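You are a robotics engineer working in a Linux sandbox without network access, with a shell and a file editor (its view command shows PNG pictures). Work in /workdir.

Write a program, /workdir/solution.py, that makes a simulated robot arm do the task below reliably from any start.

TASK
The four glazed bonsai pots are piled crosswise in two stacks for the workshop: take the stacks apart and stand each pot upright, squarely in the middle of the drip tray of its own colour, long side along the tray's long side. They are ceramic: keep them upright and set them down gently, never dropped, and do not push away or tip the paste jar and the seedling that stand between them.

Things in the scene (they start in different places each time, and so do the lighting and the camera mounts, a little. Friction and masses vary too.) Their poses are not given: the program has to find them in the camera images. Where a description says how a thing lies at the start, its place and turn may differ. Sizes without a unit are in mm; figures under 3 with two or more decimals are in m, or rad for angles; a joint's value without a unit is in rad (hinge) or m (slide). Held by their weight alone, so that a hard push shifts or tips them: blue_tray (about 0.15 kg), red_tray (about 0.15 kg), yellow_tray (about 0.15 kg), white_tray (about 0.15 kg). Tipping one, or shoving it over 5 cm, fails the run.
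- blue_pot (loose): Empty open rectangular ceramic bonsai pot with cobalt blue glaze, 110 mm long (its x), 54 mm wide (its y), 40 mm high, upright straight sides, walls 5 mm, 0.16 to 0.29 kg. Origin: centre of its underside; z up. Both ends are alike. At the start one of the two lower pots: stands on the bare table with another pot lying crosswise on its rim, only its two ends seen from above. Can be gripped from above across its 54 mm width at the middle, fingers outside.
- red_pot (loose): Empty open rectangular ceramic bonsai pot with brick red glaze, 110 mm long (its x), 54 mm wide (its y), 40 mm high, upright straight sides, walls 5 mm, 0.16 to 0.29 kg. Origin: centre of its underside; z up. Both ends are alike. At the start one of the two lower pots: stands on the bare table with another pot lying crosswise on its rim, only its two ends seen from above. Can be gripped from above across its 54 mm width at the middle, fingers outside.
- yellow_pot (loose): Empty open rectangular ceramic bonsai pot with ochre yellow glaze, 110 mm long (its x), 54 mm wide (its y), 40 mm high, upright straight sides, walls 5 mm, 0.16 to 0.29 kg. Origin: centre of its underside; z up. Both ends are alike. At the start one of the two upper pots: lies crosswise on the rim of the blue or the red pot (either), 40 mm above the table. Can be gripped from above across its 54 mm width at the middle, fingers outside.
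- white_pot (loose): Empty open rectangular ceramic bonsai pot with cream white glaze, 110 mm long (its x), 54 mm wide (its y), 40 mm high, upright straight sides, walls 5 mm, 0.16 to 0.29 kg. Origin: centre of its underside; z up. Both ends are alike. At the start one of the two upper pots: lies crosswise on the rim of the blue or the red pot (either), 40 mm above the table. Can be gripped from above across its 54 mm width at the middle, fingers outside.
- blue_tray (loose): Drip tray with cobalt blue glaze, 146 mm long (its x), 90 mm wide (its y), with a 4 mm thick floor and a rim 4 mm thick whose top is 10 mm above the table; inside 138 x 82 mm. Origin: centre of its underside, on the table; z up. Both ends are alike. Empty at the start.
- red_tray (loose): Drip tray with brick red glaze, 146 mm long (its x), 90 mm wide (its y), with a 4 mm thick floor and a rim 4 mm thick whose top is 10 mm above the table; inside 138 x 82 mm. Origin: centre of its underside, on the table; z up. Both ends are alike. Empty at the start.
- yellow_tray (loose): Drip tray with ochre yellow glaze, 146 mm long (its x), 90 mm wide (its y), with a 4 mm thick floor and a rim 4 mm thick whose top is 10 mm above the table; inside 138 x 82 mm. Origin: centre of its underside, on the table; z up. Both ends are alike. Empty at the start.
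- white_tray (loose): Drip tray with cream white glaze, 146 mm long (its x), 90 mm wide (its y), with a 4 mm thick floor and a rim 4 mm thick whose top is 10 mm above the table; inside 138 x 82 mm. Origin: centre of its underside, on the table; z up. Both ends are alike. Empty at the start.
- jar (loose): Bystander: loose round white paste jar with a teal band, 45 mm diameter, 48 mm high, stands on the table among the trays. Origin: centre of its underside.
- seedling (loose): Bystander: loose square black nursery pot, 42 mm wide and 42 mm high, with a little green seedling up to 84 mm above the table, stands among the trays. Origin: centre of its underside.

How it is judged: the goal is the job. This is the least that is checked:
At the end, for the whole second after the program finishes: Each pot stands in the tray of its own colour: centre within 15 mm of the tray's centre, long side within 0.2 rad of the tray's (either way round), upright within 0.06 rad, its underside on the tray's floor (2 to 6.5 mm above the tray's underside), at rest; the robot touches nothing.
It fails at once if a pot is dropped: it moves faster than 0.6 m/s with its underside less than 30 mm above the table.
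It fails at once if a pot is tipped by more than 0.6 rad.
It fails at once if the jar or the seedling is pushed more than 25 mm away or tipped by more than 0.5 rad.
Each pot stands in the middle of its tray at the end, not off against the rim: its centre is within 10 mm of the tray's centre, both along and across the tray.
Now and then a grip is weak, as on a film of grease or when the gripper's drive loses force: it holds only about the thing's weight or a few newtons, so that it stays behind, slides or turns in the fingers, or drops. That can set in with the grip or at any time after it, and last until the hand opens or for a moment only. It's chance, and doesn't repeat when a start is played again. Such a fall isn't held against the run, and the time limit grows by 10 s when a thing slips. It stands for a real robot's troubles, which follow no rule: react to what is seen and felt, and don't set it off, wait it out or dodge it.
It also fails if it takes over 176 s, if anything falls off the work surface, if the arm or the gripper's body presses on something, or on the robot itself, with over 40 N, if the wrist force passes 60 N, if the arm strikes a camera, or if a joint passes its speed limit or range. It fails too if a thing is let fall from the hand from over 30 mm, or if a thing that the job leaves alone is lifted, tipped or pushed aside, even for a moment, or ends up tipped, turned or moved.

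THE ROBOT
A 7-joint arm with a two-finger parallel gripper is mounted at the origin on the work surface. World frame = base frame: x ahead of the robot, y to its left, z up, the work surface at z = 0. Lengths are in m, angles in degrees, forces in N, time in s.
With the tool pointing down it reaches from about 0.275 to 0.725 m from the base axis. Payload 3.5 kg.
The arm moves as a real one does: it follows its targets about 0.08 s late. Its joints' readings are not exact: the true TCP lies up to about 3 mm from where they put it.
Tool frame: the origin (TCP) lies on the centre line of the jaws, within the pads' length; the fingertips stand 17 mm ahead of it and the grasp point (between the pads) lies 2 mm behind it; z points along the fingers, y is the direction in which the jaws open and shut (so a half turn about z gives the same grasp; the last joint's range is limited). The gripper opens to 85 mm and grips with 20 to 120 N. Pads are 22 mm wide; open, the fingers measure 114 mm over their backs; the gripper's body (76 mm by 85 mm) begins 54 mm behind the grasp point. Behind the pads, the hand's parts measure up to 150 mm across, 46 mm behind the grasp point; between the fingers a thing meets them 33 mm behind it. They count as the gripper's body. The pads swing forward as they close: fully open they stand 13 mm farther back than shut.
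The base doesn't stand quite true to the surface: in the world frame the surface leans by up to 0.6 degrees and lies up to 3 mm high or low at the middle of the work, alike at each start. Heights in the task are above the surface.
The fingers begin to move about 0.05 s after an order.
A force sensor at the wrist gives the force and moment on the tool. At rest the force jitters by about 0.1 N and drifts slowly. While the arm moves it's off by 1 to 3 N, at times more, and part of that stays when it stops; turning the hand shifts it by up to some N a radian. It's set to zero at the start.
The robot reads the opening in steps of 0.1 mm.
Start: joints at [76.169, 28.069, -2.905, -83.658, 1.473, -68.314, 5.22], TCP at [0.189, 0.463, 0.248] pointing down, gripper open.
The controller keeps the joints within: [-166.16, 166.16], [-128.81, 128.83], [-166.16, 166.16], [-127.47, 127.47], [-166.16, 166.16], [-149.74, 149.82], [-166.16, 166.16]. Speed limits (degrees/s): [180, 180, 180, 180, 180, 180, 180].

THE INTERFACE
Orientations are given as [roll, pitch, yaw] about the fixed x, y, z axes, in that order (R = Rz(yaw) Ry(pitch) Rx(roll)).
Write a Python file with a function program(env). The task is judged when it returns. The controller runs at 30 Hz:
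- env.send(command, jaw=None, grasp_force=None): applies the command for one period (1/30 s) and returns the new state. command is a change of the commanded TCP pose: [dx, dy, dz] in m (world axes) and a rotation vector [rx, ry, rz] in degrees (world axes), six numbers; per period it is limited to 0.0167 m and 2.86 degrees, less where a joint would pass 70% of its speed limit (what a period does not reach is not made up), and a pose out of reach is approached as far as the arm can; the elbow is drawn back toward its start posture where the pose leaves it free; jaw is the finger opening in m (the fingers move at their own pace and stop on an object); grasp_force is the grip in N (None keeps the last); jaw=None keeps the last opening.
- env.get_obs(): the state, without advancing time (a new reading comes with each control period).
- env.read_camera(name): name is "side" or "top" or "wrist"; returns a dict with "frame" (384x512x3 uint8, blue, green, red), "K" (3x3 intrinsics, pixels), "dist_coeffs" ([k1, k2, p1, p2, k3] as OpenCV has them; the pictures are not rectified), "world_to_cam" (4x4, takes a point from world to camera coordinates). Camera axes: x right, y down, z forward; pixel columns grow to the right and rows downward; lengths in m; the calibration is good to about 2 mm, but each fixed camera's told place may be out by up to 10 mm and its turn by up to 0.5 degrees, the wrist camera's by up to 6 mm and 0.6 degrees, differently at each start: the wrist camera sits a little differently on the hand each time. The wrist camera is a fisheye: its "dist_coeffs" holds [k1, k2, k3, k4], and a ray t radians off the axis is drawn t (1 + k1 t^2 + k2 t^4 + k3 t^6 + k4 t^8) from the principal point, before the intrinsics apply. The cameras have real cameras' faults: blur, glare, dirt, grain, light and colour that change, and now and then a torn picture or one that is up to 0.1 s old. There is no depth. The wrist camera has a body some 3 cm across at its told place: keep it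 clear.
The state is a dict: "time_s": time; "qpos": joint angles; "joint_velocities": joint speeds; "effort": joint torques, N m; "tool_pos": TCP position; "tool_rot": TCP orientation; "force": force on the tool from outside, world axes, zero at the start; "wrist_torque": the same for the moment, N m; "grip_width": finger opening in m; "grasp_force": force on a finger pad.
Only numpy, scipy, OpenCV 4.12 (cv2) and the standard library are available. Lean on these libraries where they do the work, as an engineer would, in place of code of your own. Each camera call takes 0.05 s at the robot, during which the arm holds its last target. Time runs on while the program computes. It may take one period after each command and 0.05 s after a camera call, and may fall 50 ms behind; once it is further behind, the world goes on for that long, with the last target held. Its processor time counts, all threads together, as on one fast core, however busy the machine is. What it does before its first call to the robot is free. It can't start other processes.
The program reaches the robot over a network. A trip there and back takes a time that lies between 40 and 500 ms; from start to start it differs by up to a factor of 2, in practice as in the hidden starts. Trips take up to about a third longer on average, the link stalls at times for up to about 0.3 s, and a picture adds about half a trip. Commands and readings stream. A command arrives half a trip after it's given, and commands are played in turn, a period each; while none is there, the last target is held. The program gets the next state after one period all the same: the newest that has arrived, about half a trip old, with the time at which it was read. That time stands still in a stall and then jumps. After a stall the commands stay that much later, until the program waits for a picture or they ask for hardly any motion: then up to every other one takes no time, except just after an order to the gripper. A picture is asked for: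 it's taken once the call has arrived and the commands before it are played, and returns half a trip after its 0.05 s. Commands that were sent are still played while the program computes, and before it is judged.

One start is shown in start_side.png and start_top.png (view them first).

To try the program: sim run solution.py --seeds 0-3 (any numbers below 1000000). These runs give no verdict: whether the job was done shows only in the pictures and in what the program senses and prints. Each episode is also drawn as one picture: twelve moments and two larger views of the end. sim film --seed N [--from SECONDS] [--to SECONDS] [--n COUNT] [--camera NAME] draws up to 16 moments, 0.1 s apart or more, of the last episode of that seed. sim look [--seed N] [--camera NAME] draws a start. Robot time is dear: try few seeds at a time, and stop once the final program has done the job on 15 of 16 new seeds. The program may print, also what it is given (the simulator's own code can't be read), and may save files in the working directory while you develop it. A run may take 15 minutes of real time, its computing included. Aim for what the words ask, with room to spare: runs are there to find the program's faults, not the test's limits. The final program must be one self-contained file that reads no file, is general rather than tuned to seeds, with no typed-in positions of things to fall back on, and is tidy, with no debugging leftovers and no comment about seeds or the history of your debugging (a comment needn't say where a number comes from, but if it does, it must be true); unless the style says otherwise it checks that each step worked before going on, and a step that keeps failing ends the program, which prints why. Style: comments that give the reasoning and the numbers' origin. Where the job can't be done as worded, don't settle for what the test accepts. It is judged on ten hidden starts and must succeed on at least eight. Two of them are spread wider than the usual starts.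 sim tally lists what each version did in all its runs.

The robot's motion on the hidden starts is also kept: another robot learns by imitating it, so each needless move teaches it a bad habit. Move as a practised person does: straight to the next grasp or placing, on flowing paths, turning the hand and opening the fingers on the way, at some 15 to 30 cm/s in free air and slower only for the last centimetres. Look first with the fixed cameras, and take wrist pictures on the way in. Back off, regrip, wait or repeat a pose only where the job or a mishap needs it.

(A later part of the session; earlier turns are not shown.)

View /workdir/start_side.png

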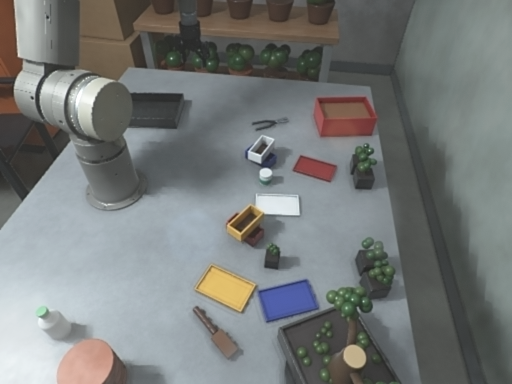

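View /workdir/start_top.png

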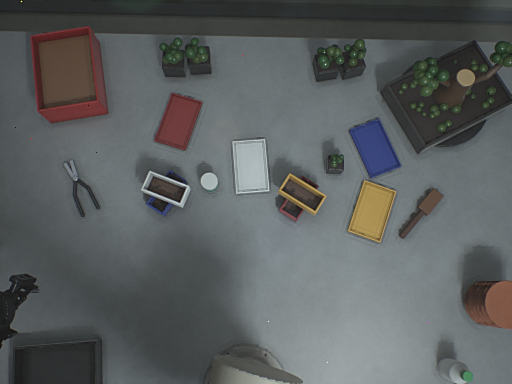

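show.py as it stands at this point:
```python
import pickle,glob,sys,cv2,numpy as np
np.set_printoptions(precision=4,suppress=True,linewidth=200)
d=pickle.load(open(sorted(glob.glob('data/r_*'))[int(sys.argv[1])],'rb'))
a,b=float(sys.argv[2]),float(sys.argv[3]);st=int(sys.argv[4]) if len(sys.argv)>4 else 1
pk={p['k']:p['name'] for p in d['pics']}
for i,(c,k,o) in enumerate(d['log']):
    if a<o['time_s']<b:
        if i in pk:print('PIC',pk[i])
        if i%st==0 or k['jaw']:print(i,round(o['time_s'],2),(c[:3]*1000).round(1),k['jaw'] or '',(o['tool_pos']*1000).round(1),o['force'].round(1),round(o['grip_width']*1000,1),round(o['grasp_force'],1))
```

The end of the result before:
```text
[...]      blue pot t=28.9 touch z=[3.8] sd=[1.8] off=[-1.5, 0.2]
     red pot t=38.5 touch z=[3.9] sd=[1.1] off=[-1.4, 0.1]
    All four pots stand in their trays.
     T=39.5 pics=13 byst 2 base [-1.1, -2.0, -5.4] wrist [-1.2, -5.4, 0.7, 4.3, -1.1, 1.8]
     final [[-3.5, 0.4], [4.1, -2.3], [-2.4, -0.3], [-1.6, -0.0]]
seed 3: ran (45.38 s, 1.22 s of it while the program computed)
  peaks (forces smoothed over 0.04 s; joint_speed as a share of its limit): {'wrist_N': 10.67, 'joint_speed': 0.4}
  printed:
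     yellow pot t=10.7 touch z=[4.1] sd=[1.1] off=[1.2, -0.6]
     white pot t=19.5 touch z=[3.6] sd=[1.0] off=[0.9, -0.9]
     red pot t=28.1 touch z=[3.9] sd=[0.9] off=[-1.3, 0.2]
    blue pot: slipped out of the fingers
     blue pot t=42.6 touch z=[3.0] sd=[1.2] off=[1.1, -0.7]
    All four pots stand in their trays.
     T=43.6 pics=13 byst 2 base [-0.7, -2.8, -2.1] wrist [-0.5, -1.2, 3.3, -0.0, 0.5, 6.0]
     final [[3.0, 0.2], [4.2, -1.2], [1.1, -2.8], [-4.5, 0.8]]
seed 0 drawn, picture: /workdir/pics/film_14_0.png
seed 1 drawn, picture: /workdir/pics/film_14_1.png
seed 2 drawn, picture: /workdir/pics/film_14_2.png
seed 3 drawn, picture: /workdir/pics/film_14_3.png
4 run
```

```bash
cd /workdir; python3 replay.py -4; cp v.png v0.png; python3 replay.py -2; python3 show.py -1 30 39 3 | cut -c1-110
```

View /workdir/pics/film_14_0.png

View /workdir/v0.png

```text
t 0.0 [] base [ 0.2 -0.8 -3.9] wrist [0. 0. 0. 0. 0. 0.] arm [0. 0. 0. 0. 0. 0.] held 
   wrist yellow pot  True sup 0.90 n 72 innov [-18.6  -7.4   5.8  -4.9   3.4  12.6] rms 2.53 
t 3.7 ['yellow pot'] base [-0.9 -2.  -3.6] wrist [-3.3 -8.4  1.3  6.   3.3  0. ] arm [ 0.9 -0.4  0.2 -0.5  0.3 -0.1] held 
   wrist yellow pot HELD True sup 0.84 n 44 innov [ 0.2  6.9  0.6 -2.8 16.3  5.4] rms 1.81 
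   wrist yellow tray  True sup 1.00 n 22 innov [  5.2  -4.6   0.3  -0.5  -1.3 -13. ] rms 0.90 
t 7.5 ['yellow pot', 'yellow tray'] base [-1.2 -0.8 -5. ] wrist [ 3.5 -4.8  2.8  6.3  1.7  3. ] arm [-0.8 -0.7  0.   0.5  0.3  0.8] held [-2.9 -0.2 29.3 -2.8 -1.5 -4.6]
TOUCH yellow pot [4.]
   wrist red pot  True sup 0.87 n 89 innov [-0.5  2.5 -0.7  1.4 -0.9  4.2] rms 3.01 
t 11.8 ['red pot'] base [-1.3 -0.6 -6. ] wrist [ 3.5 -4.3  3.2  6.3  1.5  4.3] arm [-0.2 -1.4 -0.2  0.3  0.2  0.4] held 
   wrist red pot HELD True sup 0.75 n 40 innov [-0.1 -0.  -0.  -0.7 22.1 -1.9] rms 1.90 
   wrist red tray  True sup 1.00 n 28 innov [-0.1  0.1  0.4 -0.1 -0.2 -5.8] rms 0.79 
t 17.3 ['red pot', 'red tray'] base [-1.4 -1.9 -7.1] wrist [ 3.8 -4.2  3.1  5.1 -0.7  3.2] arm [-0.2 -0.3 -0.3  0.8 -0.2 -0.5] held [-0.3  0.  27.6 -1.  -1.8  0.3]
TOUCH red pot [4.]
   wrist white pot  True sup 0.88 n 89 innov [-0.5  1.   0.3  0.1 -1.   4. ] rms 2.14 
   wrist red pot  True sup 0.69 n 42 innov [ 0.4 -1.1  0.5 -1.3 -1.7 -4.5] rms 1.89 
t 22.4 ['white pot'] base [-1.5 -1.7 -7.4] wrist [ 3.8 -3.9  3.5  5.1 -0.6  3.8] arm [-0.1 -0.4  0.4  0.  -0.   0.3] held 
   wrist white pot HELD True sup 0.80 n 46 innov [-0.   0.  -1.7 -1.7  1.3  5.8] rms 1.99 
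   wrist white tray  True sup 1.00 n 28 innov [ 0.8  0.7  0.1  0.  -0.1 -5.8] rms 0.67 
t 26.3 ['white pot', 'white tray'] base [-1.4 -1.9 -7.4] wrist [ 4.1 -3.8  3.3  4.9 -2.   4. ] arm [-0.5  0.  -0.1  1.2  0.1 -0.2] held [-0.6 -0.1 28.3 -3.  -0.3 -7.2]
TOUCH white pot [4.5]
   wrist blue pot  True sup 0.83 n 89 innov [  1.7  -0.8  -1.2   0.6   1.6 -14.6] rms 2.92 
   wrist yellow pot  True sup 1.00 n 17 innov [ 0.3 -1.6 -0.   0.1 -0.  -2.4] rms 0.99 
   wrist white pot  True sup 0.97 n 58 innov [ 2.2  0.6  0.4  1.7 -0.2  4.1] rms 2.41 
t 30.4 ['blue pot'] base [-1.3 -2.2 -6.8] wrist [ 4.1 -3.7  3.2  4.5 -2.1  3.9] arm [ 0.5  0.1  0.2 -0.5 -1.  -0.6] held 
   wrist blue pot HELD True sup 0.87 n 45 innov [  2.    0.3  -1.   -2.2 -32.5   3.7] rms 2.10 
   wrist blue tray  True sup 1.00 n 29 innov [ 0.8  0.6  0.3 -0.2 -0.4 -4.9] rms 0.86 
t 35.1 ['blue pot', 'blue tray'] base [-1.2 -2.5 -6.3] wrist [ 4.3 -3.6  3.1  4.4 -2.3  4. ] arm [-0.6  0.3  0.2 -0.  -0.2 -0.1] held [-0.1 -0.2 28.7 -1.4  4.7 -2.7]
TOUCH blue pot [4.8]
   wrist blue pot  True sup 1.00 n 48 innov [ 2.  -0.9 -0.   0.2 -0.   9.2] rms 1.98 
t 38.0 [] base [-1.2 -2.5 -6.2] wrist [ 4.2 -3.5  3.1  4.3 -2.3  3.9] arm [ 0.1  0.1 -0.2 -0.1 -0.   0.1] held 
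All four pots stand in their trays.
t 0.0 [] base [ 0.3 -2.4 -4.9] wrist [0. 0. 0. 0. 0. 0.] arm [0. 0. 0. 0. 0. 0.] held 
   wrist yellow pot  True sup 0.86 n 80 innov [-5.9  6.6  3.3 -1.5  2.4 15.1] rms 3.42 
t 4.4 ['yellow pot'] base [-0.3 -2.1 -4. ] wrist [ 2.6 -3.   1.3  2.   2.6  1.6] arm [ 0.3  0.3  0.1 -0.2  0.1  0.2] held 
   wrist yellow pot HELD True sup 0.79 n 43 innov [ 0.7 -5.8  0.3 -3.7 20.6  2.8] rms 1.85 
   wrist yellow tray  True sup 1.00 n 26 innov [ 5.4 -0.6 -0.8 -0.6 -2.7 -7.9] rms 1.32 
t 9.2 ['yellow pot', 'yellow tray'] base [-0.3 -2.3 -4.9] wrist [-2.6 -4.2  0.9  5.1 -0.2  1.7] arm [ 0.4 -0.  -0.1 -0.   0.1 -0.1] held [ 4.1  0.1 28.8 -2.  -3.9 -2.3]
TOUCH yellow pot [4.7]
   wrist white pot  True sup 0.70 n 87 innov [ 5.1  0.7  0.7  1.   0.8 15.2] rms 2.47 
t 15.0 ['white pot'] base [-0.4 -2.4 -4.9] wrist [-2.5 -4.9  0.7  6.2 -0.3  4.3] arm [ 1.8 -0.1 -0.   0.   0.5  0.3] held 
   wrist white pot HELD True sup 0.86 n 42 innov [  1.9   0.3   1.7   1.2 -17.4  -2.8] rms 1.49 
   wrist white tray  True sup 0.52 n 29 innov [ -1.9  -2.   -0.   -0.2   0.  -10. ] rms 0.55 
   wrist yellow pot  True sup 0.66 n 56 innov [ 4.   2.3 -0.2  0.3  0.1  6.7] rms 3.07 
t 19.2 ['white pot', 'white tray'] base [-0.2 -2.2 -4.1] wrist [-3.  -4.9  0.9  4.7  3.9  5.3] arm [-1.4  0.9 -0.1 -0.7 -0.3  0.3] held [ 0.1  0.  26.3  2.   4.3  4.2]
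TOUCH white pot [4.5]
   wrist blue pot  True sup 0.93 n 89 innov [ 1.9 -1.1 -1.7  0.8  2.7  1.1] rms 3.47 
   wrist white pot  False sup 0.40 n 52 innov [-3.9  6.9  0.3 -0.2  0.1 28.6] rms 1.44 
t 24.1 ['blue pot'] base [-0.2 -3.2 -4.3] wrist [-2.8 -5.2  0.7  4.   4.   5.4] arm [ 0.9  0.8 -0.6 -0.2  0.1 -0.9] held 
   wrist blue pot HELD True sup 0.83 n 41 innov [ 0.2 -0.5  2.3 -0.  32.1 -0.4] rms 1.50 
   wrist blue tray  True sup 1.00 n 28 innov [-1.1  1.3  0.1  0.   0.1 -1.9] rms 0.60 
   wrist white pot  True sup 0.54 n 26 innov [  5.3  -4.2   0.1  -0.3   0.2 -15.2] rms 0.77 
t 29.5 ['blue pot', 'blue tray'] base [-0.3 -3.  -4.4] wrist [-3.  -4.8  1.   3.7  3.1  6.1] arm [-0.9 -1.   0.1  0.6 -0.1  0.4] held [ 0.4  0.4 28.5  0.1 -0.7 -0.3]
TOUCH blue pot [3.3]
   wrist red pot  True sup 0.94 n 89 innov [ 1.8  1.4 -1.1  2.3 -1.4  3.3] rms 3.25 
   wrist blue pot  True sup 1.00 n 53 innov [ 3.2 -0.3 -0.6  0.   2.5  2.7] rms 2.15 
t 35.1 ['red pot'] base [-0.2 -1.3 -4.9] wrist [-3.2 -5.1  0.9  3.3  3.7  6.7] arm [ 0.5 -1.2 -0.6 -0.   0.3  0.6] held 
   wrist red pot HELD True sup 0.81 n 43 innov [  2.2   0.1   1.1  -1.7 -26.6  -2.5] rms 1.61 
   wrist red tray  True sup 1.00 n 29 innov [ 1.3  0.1 -0.3  0.2  0.3  6.9] rms 0.99 
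t 39.9 ['red pot', 'red tray'] base [-0.3 -1.7 -5.1] wrist [-3.3 -5.   1.1  3.   4.1  6. ] arm [-1.   0.4 -0.1 -0.3 -0.1 -0.2] held [-0.6  0.  28.5  0.3 -0.2  5.1]
TOUCH red pot [3.5]
   wrist red pot  True sup 0.98 n 45 innov [-0.1 -0.8 -0.3  0.4 -0.  -5.5] rms 2.25 
t 43.9 [] base [-0.1 -2.5 -4.6] wrist [-3.3 -4.9  0.9  2.9  4.1  5.8] arm [-1.1  0.5 -0.4 -0.4 -0.3  0.1] held 
All four pots stand in their trays.
PIC wrist
783 30.38 [-0.  0. -0.]  [563.8 350.2  79.2] [-0.2 -1.1 -0.5] 80.0 0.0
786 30.48 [-0.   0.1 -0.5]  [564.  350.2  79.1] [-0.1 -1.2 -1. ] 80.0 0.0
789 30.58 [-0.   0.3 -1.6]  [564.4 350.1  79.2] [-0.2 -1.3 -0.5] 80.0 0.0
792 30.68 [-0.   0.3 -2.7]  [565.  350.1  79.2] [-0.2 -0.7 -0.4] 80.0 0.0
795 30.78 [-0.   0.1 -3.2]  [565.  350.7  77.8] [-0.1 -0.6  0.4] 80.0 0.0
798 30.88 [-0.   0.  -3.2]  [565.6 352.1  74.8] [ 0.7 -0.8  0.8] 80.0 0.0
801 30.98 [-0.  0. -3.]  [565.8 353.4  67. ] [-0.6 -0.9  0.5] 80.0 0.0
804 31.08 [-0.  0. -2.]  [564.4 353.3  55.3] [ 0.4 -1.1 -0.3] 80.0 0.0
807 31.18 [-0.   0.  -0.8]  [564.1 352.9  45. ] [-0.7  0.2  0.3] 80.0 0.0
810 31.28 [-0.   0.  -0.1]  [564.3 352.7  36.3] [-0.2  0.6 -0.7] 80.0 0.0
812 31.35 [0. 0. 0.] 0.035 [564.1 352.7  31.8] [-0.2 -0.7 -1.2] 80.0 0.0
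813 31.38 [0. 0. 0.]  [564.  352.7  30.5] [ 0.8 -0.6 -1.2] 80.0 0.0
816 31.48 [0. 0. 0.]  [564.1 352.8  28. ] [-0.3 -0.4 -0.7] 80.0 0.0
819 31.57 [0. 0. 0.]  [564.  352.6  26.7] [-0.  -1.2 -0.5] 78.7 0.0
822 31.68 [0. 0. 0.]  [564.  352.6  26.9] [-0.1 -0.5 -0.1] 65.1 0.0
825 31.78 [0. 0. 0.]  [564.6 353.1  28.1] [ 0.3 -0.5 -1.9] 53.7 23.1
828 31.88 [ 0.  -0.   0.4]  [564.2 353.   27.8] [-0.3 -1.  -2.5] 53.7 23.1
831 31.98 [ 0.  -0.   2.1]  [564.2 352.9  27.9] [-0.1 -0.8 -1.6] 53.7 23.1
834 32.08 [ 0.  -0.1  4.3]  [564.3 352.9  28. ] [-0.1 -0.6 -2.5] 53.7 22.9
837 32.18 [-0.2 -1.3  5.5]  [564.4 353.1  29.1] [-0.5 -0.2 -2.7] 53.7 22.0
840 32.27 [-0.6 -4.3  5.7]  [564.  352.9  33.6] [ 0.5 -0.4 -2.8] 53.7 21.4
843 32.38 [-1.  -7.3  5.7]  [563.6 352.2  48.2] [-1.7 -1.2 -3.1] 53.3 21.3
846 32.48 [-1.1 -8.5  5.7]  [564.4 349.9  66.6] [-0.7 -1.3 -0.7] 43.4 0.0
849 32.58 [-0.7 -5.5  3.3]  [563.4 338.2  84.4] [ 1.  -1.7 -1.3] 35.0 0.0
852 32.68 [-0.3 -2.2  1.1]  [559.5 316.3 101.4] [ 3.  -0.7  1.3] 35.0 0.0
855 32.77 [-0.  0. -0.]  [557.4 292.3 117.6] [ 0.  -0.8  1.8] 35.0 0.0
858 32.88 [0.1 0.6 0. ]  [556.4 272.1 131. ] [-1.2 -2.8 -0.1] 35.0 0.0
861 32.97 [0.5 3.  0. ]  [555.6 265.8 134.4] [-0.7 -2.6  0.4] 35.0 0.0
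864 33.08 [0.9 6.2 0. ]  [554.4 266.4 132.3] [-0.4 -0.9 -0.6] 35.0 0.0
867 33.17 [ 1.2  7.8 -0. ] 0.08 [553.4 268.9 130.2] [-1.1 -1.5 -1.1] 35.0 0.0
870 33.27 [ 0.9  6.2 -0.1]  [554.6 275.1 129.2] [-0.3 -2.9  0. ] 35.0 0.0
873 33.38 [ 0.5  3.  -0.1]  [557.6 293.2 129.6] [-0.4 -3.1  0.1] 35.0 0.0
876 33.48 [ 0.1  0.6 -0. ]  [560.7 317.4 129. ] [-0.6 -1.4  1.8] 45.8 0.0
879 33.58 [0. 0. 0.]  [563.1 339.8 127.5] [ 0.7 -0.4  0.7] 61.8 0.0
PIC wrist
882 34.11 [-0.  0. -0.]  [565.8 349.9 128.1] [-0.1 -0.6 -0.5] 80.0 0.0
885 34.22 [-0.1  0.1 -0.5]  [565.7 349.7 128.1] [-0.1 -0.5 -0.5] 80.0 0.0
888 34.31 [-0.2  0.4 -1.6]  [565.7 349.6 128.2] [-0.  -0.5 -0.6] 80.0 0.0
891 34.42 [-0.2  0.4 -2.8]  [565.6 349.6 128.1] [-0.5 -0.5 -0.4] 80.0 0.0
894 34.52 [-0.1  0.1 -3.2]  [565.4 350.  127.4] [-0.  -0.3 -0.5] 80.0 0.0
897 34.62 [-0.   0.  -3.2]  [565.7 351.4 124.6] [ 0.6 -1.   0.8] 80.0 0.0
900 34.73 [-0.   0.  -3.2]  [564.8 352.5 113.9] [ 0.7 -1.4 -0.8] 80.0 0.0
903 34.83 [-0.   0.  -3.2]  [563.7 352.6 102.4] [-0.1  0.2 -0.8] 80.0 0.0
906 34.92 [-0.   0.  -3.2]  [563.5 352.7  93.3] [ 0.5 -0.4  0.3] 80.0 0.0
909 35.02 [-0.   0.  -3.2]  [563.9 352.7  83.3] [ 0.5  0.3 -0.9] 80.0 0.0
912 35.12 [-0.   0.  -3.2]  [564.  352.7  74.5] [-0.4 -1.  -0. ] 80.0 0.0
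915 35.23 [-0.  0. -3.]  [563.9 352.7  63.9] [-0.2 -1.5 -1.3] 80.0 0.0
918 35.33 [-0.  0. -2.]  [564.  352.7  55. ] [-0.1 -0.4  0.5] 80.0 0.0
921 35.42 [-0.   0.  -0.8]  [564.1 352.8  45.4] [-0.6 -0.2  0.1] 80.0 0.0
924 35.52 [-0.   0.  -0.1]  [563.6 352.6  36.1] [-0.5 -0.5 -0.9] 80.0 0.0
926 35.59 [0. 0. 0.] 0.035 [563.3 352.5  31.3] [-0.3 -0.6 -0.3] 80.0 0.0
927 35.62 [0. 0. 0.]  [563.3 352.5  29.6] [-0.6 -1.7 -0.6] 80.0 0.0
930 35.73 [0. 0. 0.]  [563.5 352.6  27.6] [ 0.2 -1.1 -0.1] 80.0 0.0
933 35.83 [0. 0. 0.]  [564.  352.7  27.7] [ 0.4 -0.7 -0.1] 77.6 0.0
936 35.92 [0. 0. 0.]  [563.6 352.5  27. ] [-0.3 -0.2 -0.2] 63.9 0.0
939 36.02 [0. 0. 0.]  [563.8 352.7  27.2] [ 1.8  0.7 -1.8] 53.7 22.6
942 36.12 [ 0.  -0.   0.4]  [563.5 352.6  27.1] [-0.8 -0.4  0.9] 53.7 23.2
945 36.21 [ 0.  -0.   2.2]  [563.5 352.6  27.1] [-0.4 -0.7 -2. ] 53.7 22.7
948 36.32 [ 0.  -0.1  4.5]  [563.4 352.5  27.2] [-0.3 -0.6 -2.7] 53.7 22.7
951 36.42 [-0.2 -1.3  5.8]  [563.7 352.9  28.6] [-0.3 -0.6 -3.1] 53.7 22.6
954 36.52 [-0.6 -4.3  6. ]  [562.7 352.2  33.8] [-0.1 -1.8 -3.8] 53.7 22.6
957 36.61 [-1.  -7.3  6. ]  [561.9 351.4  45.2] [-2.  -0.5 -2.6] 53.7 22.6
960 36.73 [-1.1 -8.5  5.8]  [564.2 349.2  67.8] [-0.4  1.6 -1.3] 53.7 22.7
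963 36.82 [-1.1 -8.5  4.5]  [563.7 340.4  85.6] [-0.4  1.  -1.8] 53.7 22.6
966 36.92 [-1.1 -8.5  2.2]  [559.6 318.9 103.2] [-1.7 -1.1 -2.2] 53.7 22.6
969 37.02 [-1.1 -8.5  0.4]  [556.9 289.7 123. ] [ 0.2 -1.7 -2.4] 53.7 22.6
972 37.12 [-1.1 -8.5 -0. ]  [554.6 266.2 136.8] [ 2.6 -0.8 -1.8] 53.7 22.6
975 37.22 [-1.1 -8.5 -0. ]  [551.6 240.9 144.6] [-0.   0.  -2.8] 53.7 22.6
978 37.33 [-1.1 -8.5 -0. ]  [547.5 213.1 146. ] [ 2.3  0.7 -1.3] 53.7 22.6
981 37.41 [-1.1 -8.5 -0. ]  [544.3 191.6 145.4] [ 2.3  0.2 -1.6] 53.7 22.6
984 37.52 [-1.1 -8.5 -0. ]  [540.4 161.7 145.2] [ 1.3 -0.8 -1. ] 53.7 22.6
987 37.61 [-1.1 -8.5 -0. ]  [537.7 140.4 145.3] [-0.5 -1.7 -2.7] 53.7 22.6
990 37.73 [-1.1 -8.5 -0. ]  [533.8 110.5 145.3] [ 0.5 -1.1 -2.1] 53.7 22.6
993 37.83 [-1.1 -8.5 -0. ]  [530.5  84.9 145.4] [ 0.8 -0.4 -1.5] 53.7 22.6
996 37.92 [-1.1 -8.5 -0. ]  [527.2  59.3 145.4] [ 2.   0.3 -4.8] 53.7 22.6
999 38.02 [-1.1 -8.5 -0. ]  [523.8  33.3 145.4] [ 2.  -1.7 -1.1] 53.7 22.6
1002 38.12 [-1.1 -8.5 -0. ]  [520.2   7.  145.5] [ 0.1  0.9 -5. ] 53.7 22.6
1005 38.22 [-1.1 -8.5 -0. ]  [516.9 -16.5 145.5] [ 0.8 -1.  -2.3] 53.7 22.6
1008 38.31 [-1.1 -8.5 -0. ]  [513.8 -39.6 145.4] [-0.7  1.8 -2. ] 53.7 22.6
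1011 38.42 [-1.1 -8.5 -0. ]  [509.8 -69.6 145.4] [-0.9  0.5 -2.9] 53.7 22.6
1014 38.52 [-1.1 -8.5 -0. ]  [506.4 -95.2 145.4] [ 0.9 -2.  -0.5] 53.7 22.6
1017 38.62 [-1.1 -8.5 -0. ]  [ 502.1 -120.7  145.2] [-0.5 -1.3 -1.5] 53.7 22.6
1020 38.73 [-1.1 -8.5 -0.8]  [ 499.  -146.4  146.1] [ 0.8  0.2 -3.3] 53.7 22.6
1023 38.81 [-1.1 -7.9 -2.7]  [ 496.2 -167.7  146.2] [-1.4  0.  -2.9] 53.7 22.6
1026 38.92 [-0.7 -5.4 -4.7]  [ 492.1 -197.6  145.9] [-3.1 -1.2 -2.9] 53.7 22.6
```

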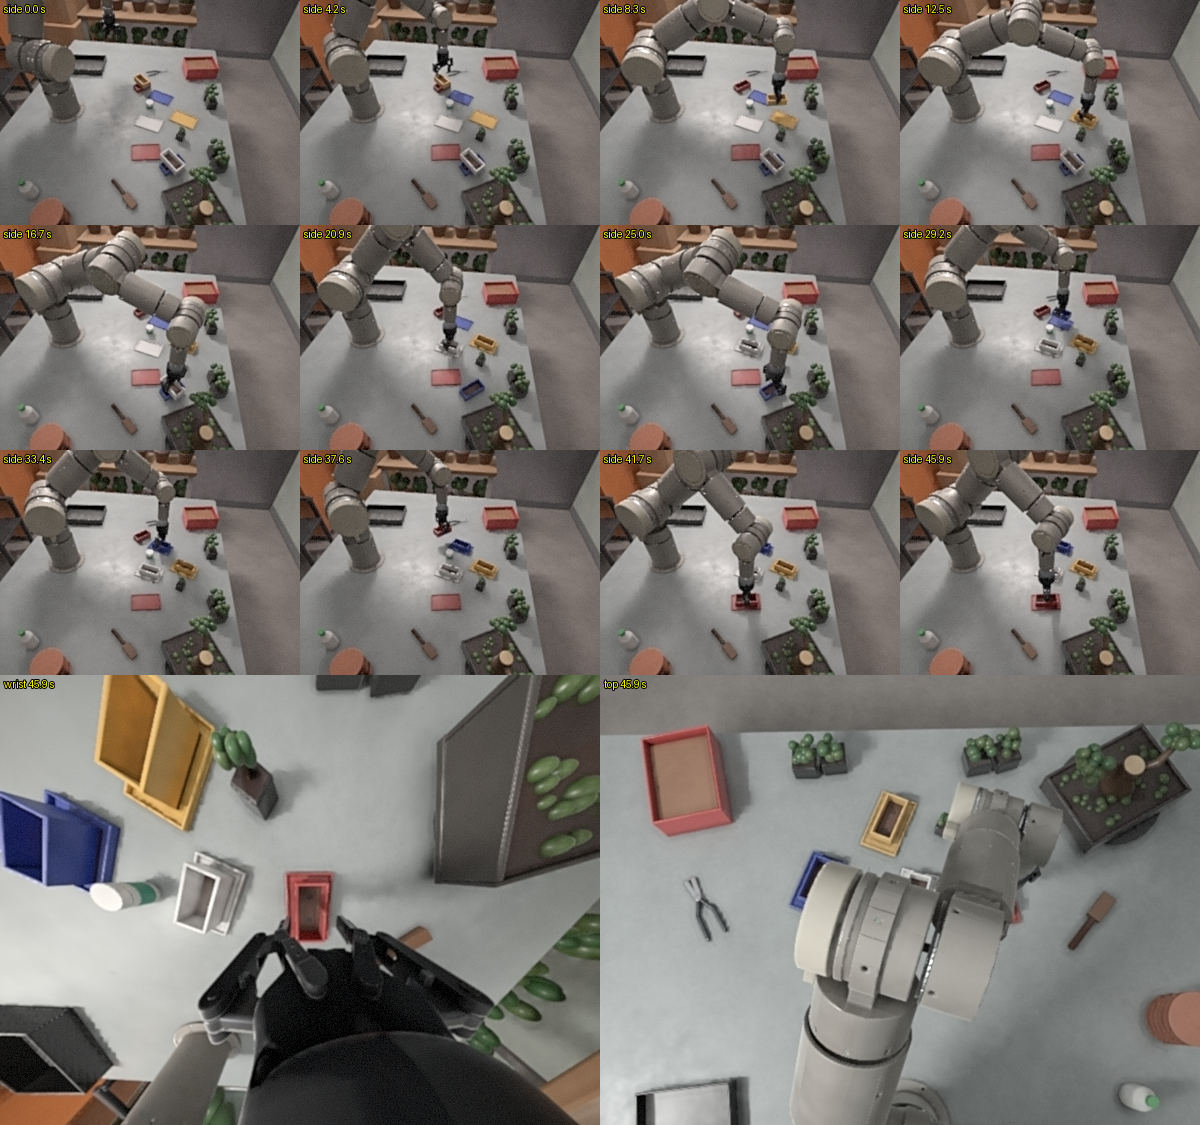

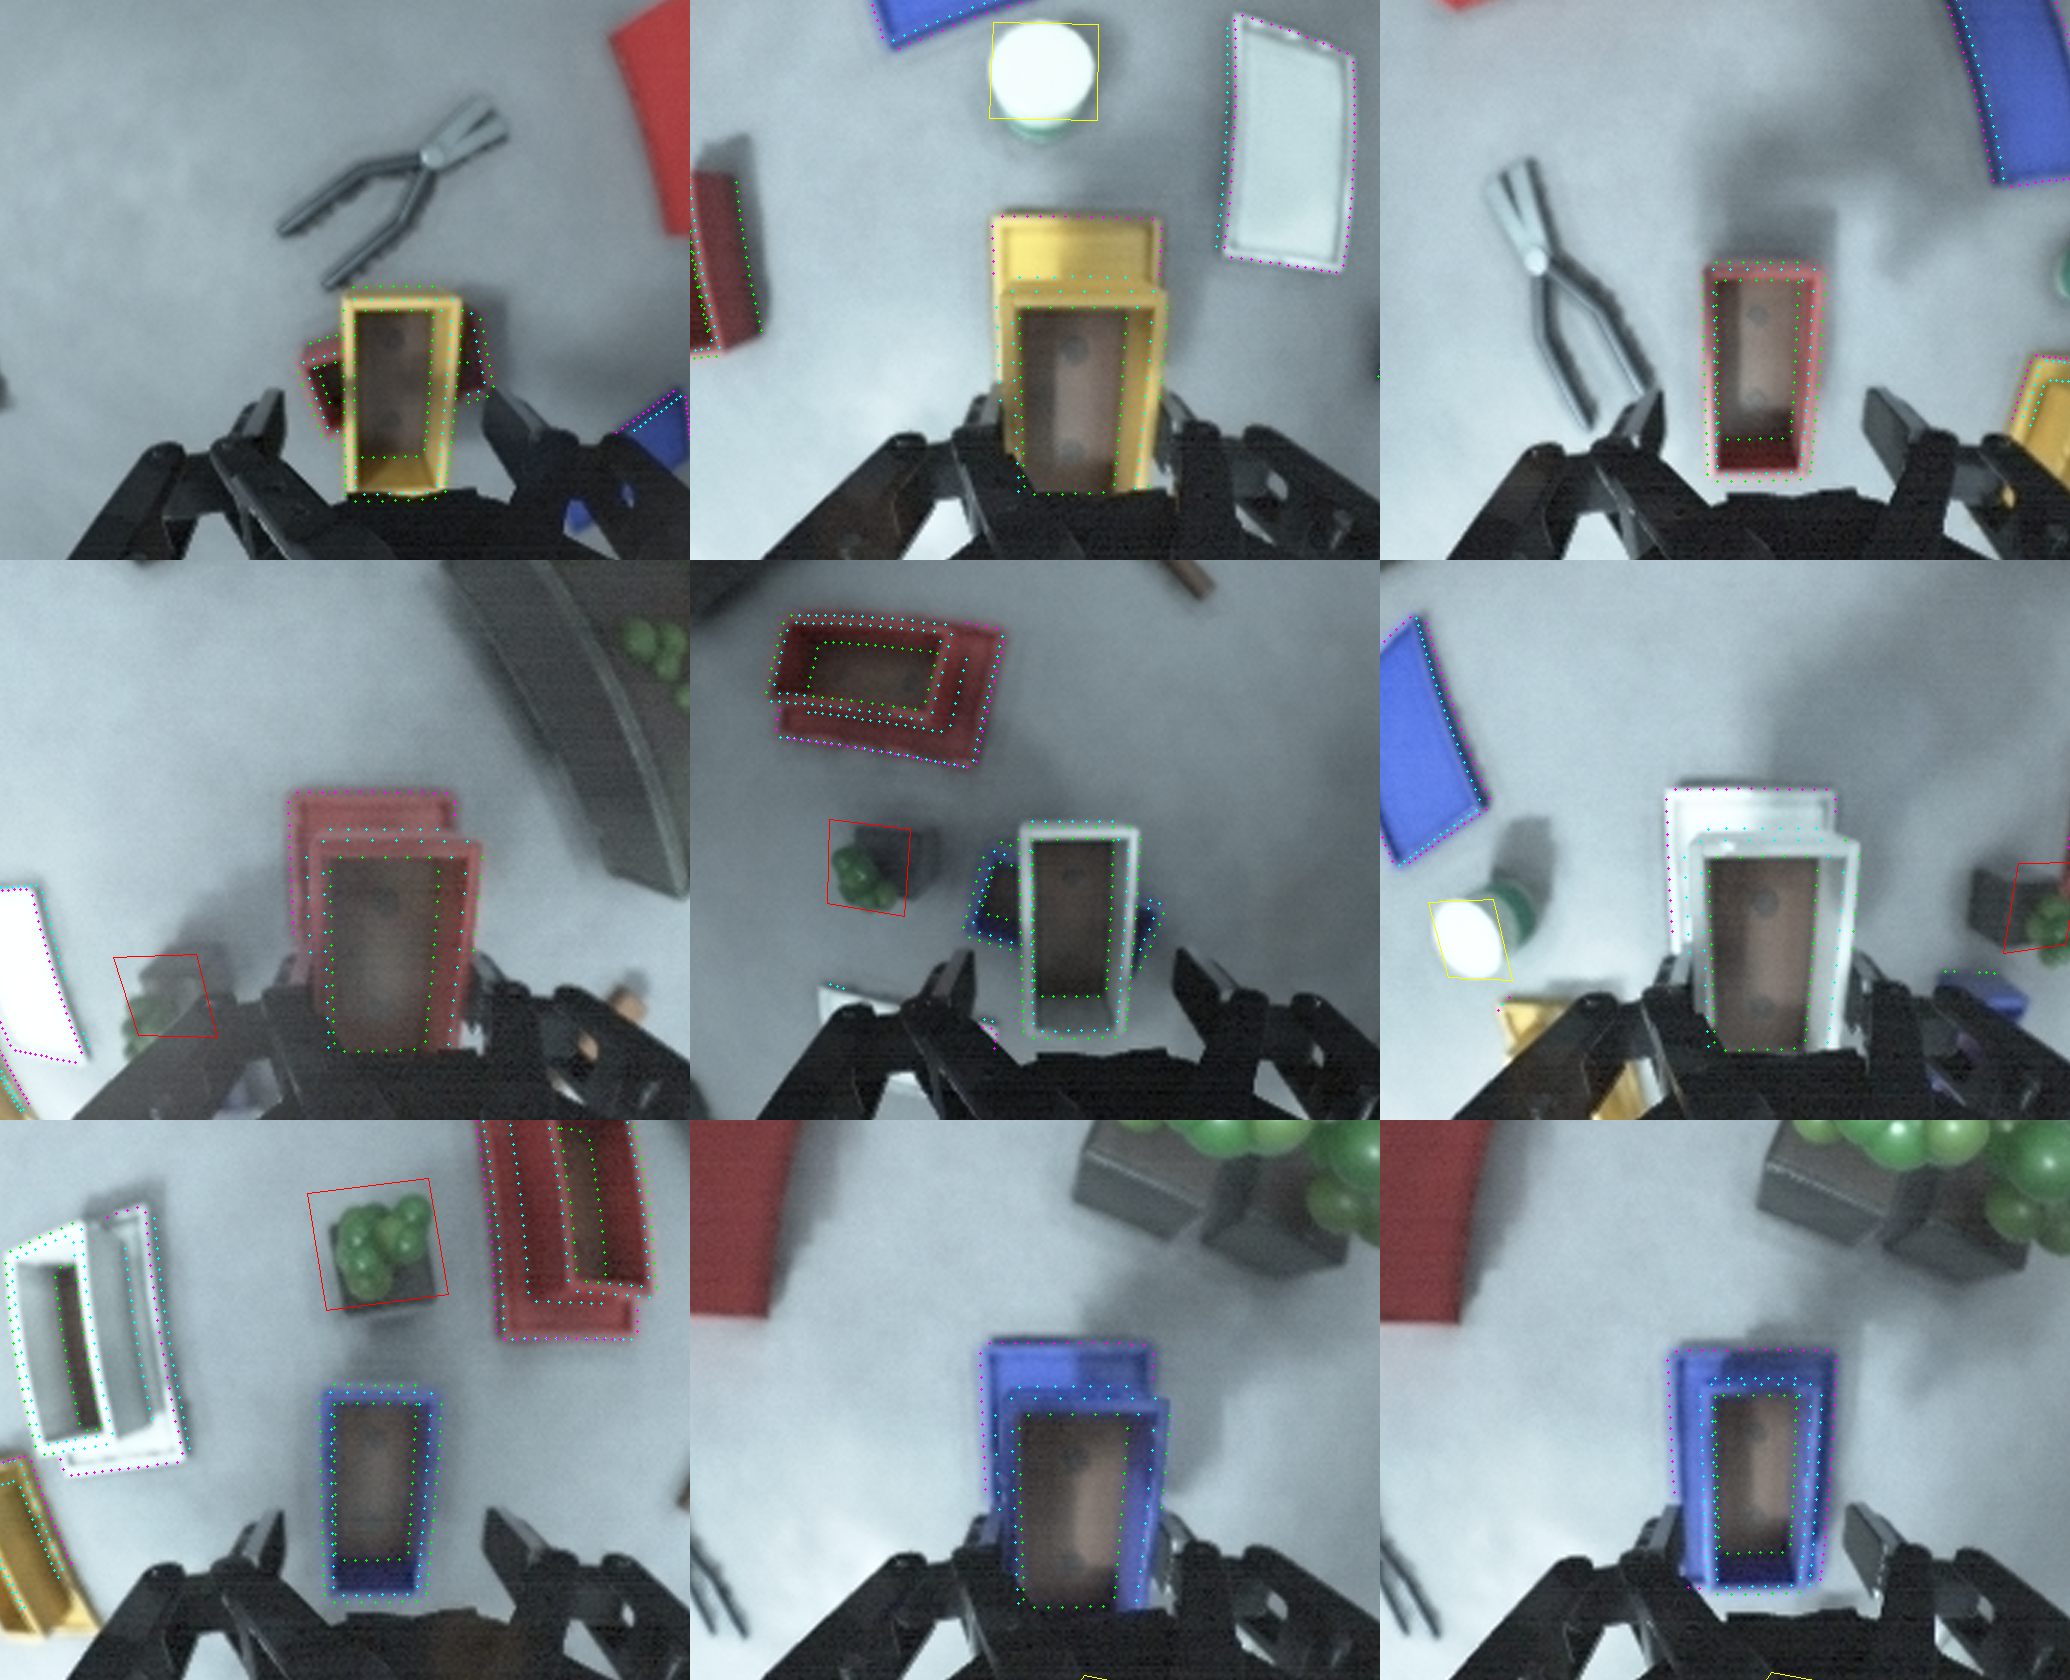

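```bash
cd /workdir; python3 replay.py -3 | head -20; cat > off.py <<'E'
import pickle,glob,numpy as np,sys
np.set_printoptions(precision=1,suppress=True)
for f in sorted(glob.glob('data/r_*'))[-4:]:
    d=pickle.load(open(f,'rb'));p0=d['calls'][0][1]['tool_pos'];T=p0+np.cumsum([c[:3] for c,_,_ in d['log']],0)
    print([((d['log'][p['k']][2]['tool_pos']-T[p['k']-1])*1000).round(1).tolist() for p in d['pics'] if 0<p['k']<len(T)])
    print('  touch',[((d['log'][i-2][2]['tool_pos']-T[i-2])*1000).round(1).tolist() for i,l in enumerate(d['log']) if l[1]['jaw']==.066])
E
python3 off.py
```

View /workdir/v.png

```text
t 0.0 [] base [-0.  -3.7  0.5] wrist [0. 0. 0. 0. 0. 0.] arm [0. 0. 0. 0. 0. 0.] held 
   wrist white pot  True sup 0.89 n 82 innov [-1.9  8.7  1.   0.4  2.7 -2.6] rms 2.39 
t 3.5 ['white pot'] base [-0.4 -3.4  1.1] wrist [ 3.2 -1.4  1.1  3.4  4.  -0.2] arm [ 0.1  0.4  0.1 -0.3  0.3 -0.1] held 
   wrist white pot HELD True sup 0.93 n 43 innov [-2.8 -4.9 -5.4 -2.8 65.7  1.5] rms 1.67 LOOSE
   wrist white tray  True sup 1.00 n 25 innov [ -9.6   2.9  -0.3   0.5   1.7 -12. ] rms 0.39 
t 8.6 ['white pot', 'white tray'] base [-0.5 -5.4 -2.8] wrist [-1.3 -4.9  0.2  9.3  1.9  0.8] arm [ 0.6  0.1 -0.  -0.1  0.6  0.1] held [  2.8   0.1  34.6  -0.9 -62.6  -0.4]
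TOUCH white pot [7.2]
   wrist yellow pot  True sup 0.82 n 89 innov [-1.4  0.7 -0.9 -1.2 -2.1  1.7] rms 2.79 
t 12.9 ['yellow pot'] base [-0.8 -4.4 -4.8] wrist [-1.6 -5.5  0.7  8.9  3.1  0.9] arm [ 0.7  0.5 -0.2 -0.5 -0.1  0.1] held 
   wrist yellow pot HELD True sup 0.78 n 41 innov [-1.5 -0.1 -0.1  0.2 18.3  0.7] rms 1.39 
   wrist yellow tray  True sup 1.00 n 29 innov [  1.6   1.    0.7   0.4   0.8 -13. ] rms 1.43 
t 17.4 ['yellow pot', 'yellow tray'] base [-1.1 -3.7 -6.4] wrist [-1.3 -5.9  0.9  7.2  0.4  1. ] arm [ 0.7 -0.5 -0.2  0.8  0.  -0.2] held [-0.3  0.  29.  -0.1 -2.2 -1.6]
TOUCH yellow pot [4.6]
   wrist blue pot  True sup 0.98 n 89 innov [ 0.7  2.1 -0.4  3.8  2.8  1. ] rms 3.34 
   wrist yellow pot  True sup 0.96 n 51 innov [  1.8  -1.3   0.2  -2.3  -0.9 -19.3] rms 1.99 
   wrist white pot  True sup 0.88 n 33 innov [  0.6  -2.3   0.7  -1.    2.9 -10.2] rms 2.44 
t 22.4 ['blue pot'] base [-1.1 -3.3 -5.8] wrist [-1.4 -6.1  0.7  4.4 -0.1  1.1] arm [ 0.  -1.2 -0.   0.2 -1.  -0. ] held 
   wrist blue pot HELD True sup 0.84 n 49 innov [-2.2  0.  -6.  -2.4 66.2 -0.2] rms 1.79 LOOSE
   wrist blue tray  True sup 1.00 n 30 innov [ 0.7  0.3  0.4  0.1  0.5 -9.7] rms 1.18 
t 26.0 ['blue pot', 'blue tray'] base [-1.1 -3.2 -5.5] wrist [-1.3 -6.1  0.7  4.1 -0.7  1.3] arm [ 0.4 -0.7  0.4  0.4 -0.2  0. ] held [  8.6  -0.   34.2  -2.2 -65.4   0.3]
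[[1.0, -0.3, 0.5], [1.1, 0.3, 0.1], [1.2, -0.4, 0.1], [1.1, -0.2, -0.1], [2.1, -0.1, 1.1], [1.4, -0.8, 1.0], [1.2, -0.3, 0.8], [-0.1, 1.2, -0.6]]
  touch [[1.1, -0.5, 1.2], [1.2, -0.6, 1.3], [1.2, -0.6, 1.3], [1.1, -0.6, 1.1]]
[[1.4, -0.1, 1.2], [1.6, 0.1, 0.5], [1.0, -1.7, 0.5], [1.2, -0.5, 0.3], [0.9, -0.8, -0.3], [1.4, -0.3, 1.1], [2.0, -1.2, 0.7], [0.1, 0.3, 0.1]]
  touch [[1.2, -0.6, 1.3], [1.3, -0.7, 1.3], [55.8, -78.9, -15.8], [1.3, -0.6, 1.1], [1.3, -0.5, 1.3]]
[[1.5, 0.1, 1.1], [1.0, 0.5, 0.7], [1.4, 0.1, 0.3], [1.1, -1.2, 0.6], [0.2, -0.4, -0.6], [1.3, -0.7, 0.2], [1.5, -1.0, 0.7], [1.0, 0.8, 0.1]]
  touch [[1.3, -0.6, 1.4], [1.2, -0.6, 1.4], [1.2, -0.5, 1.3], [1.3, -0.6, 1.2]]
[[0.7, 0.5, 1.0], [0.9, -0.2, -0.4], [2.3, 0.2, 1.5], [1.0, -0.6, 0.8], [1.6, -0.6, 0.9], [1.0, -0.5, 0.3], [0.2, -0.5, 0.2], [1.2, -0.3, 0.2], [1.1, -0.5, 0.9]]
  touch [[1.2, -0.6, 1.2], [1.1, -0.5, 1.0], [1.2, -0.5, 1.2], [1.2, -0.6, 1.3]]
```

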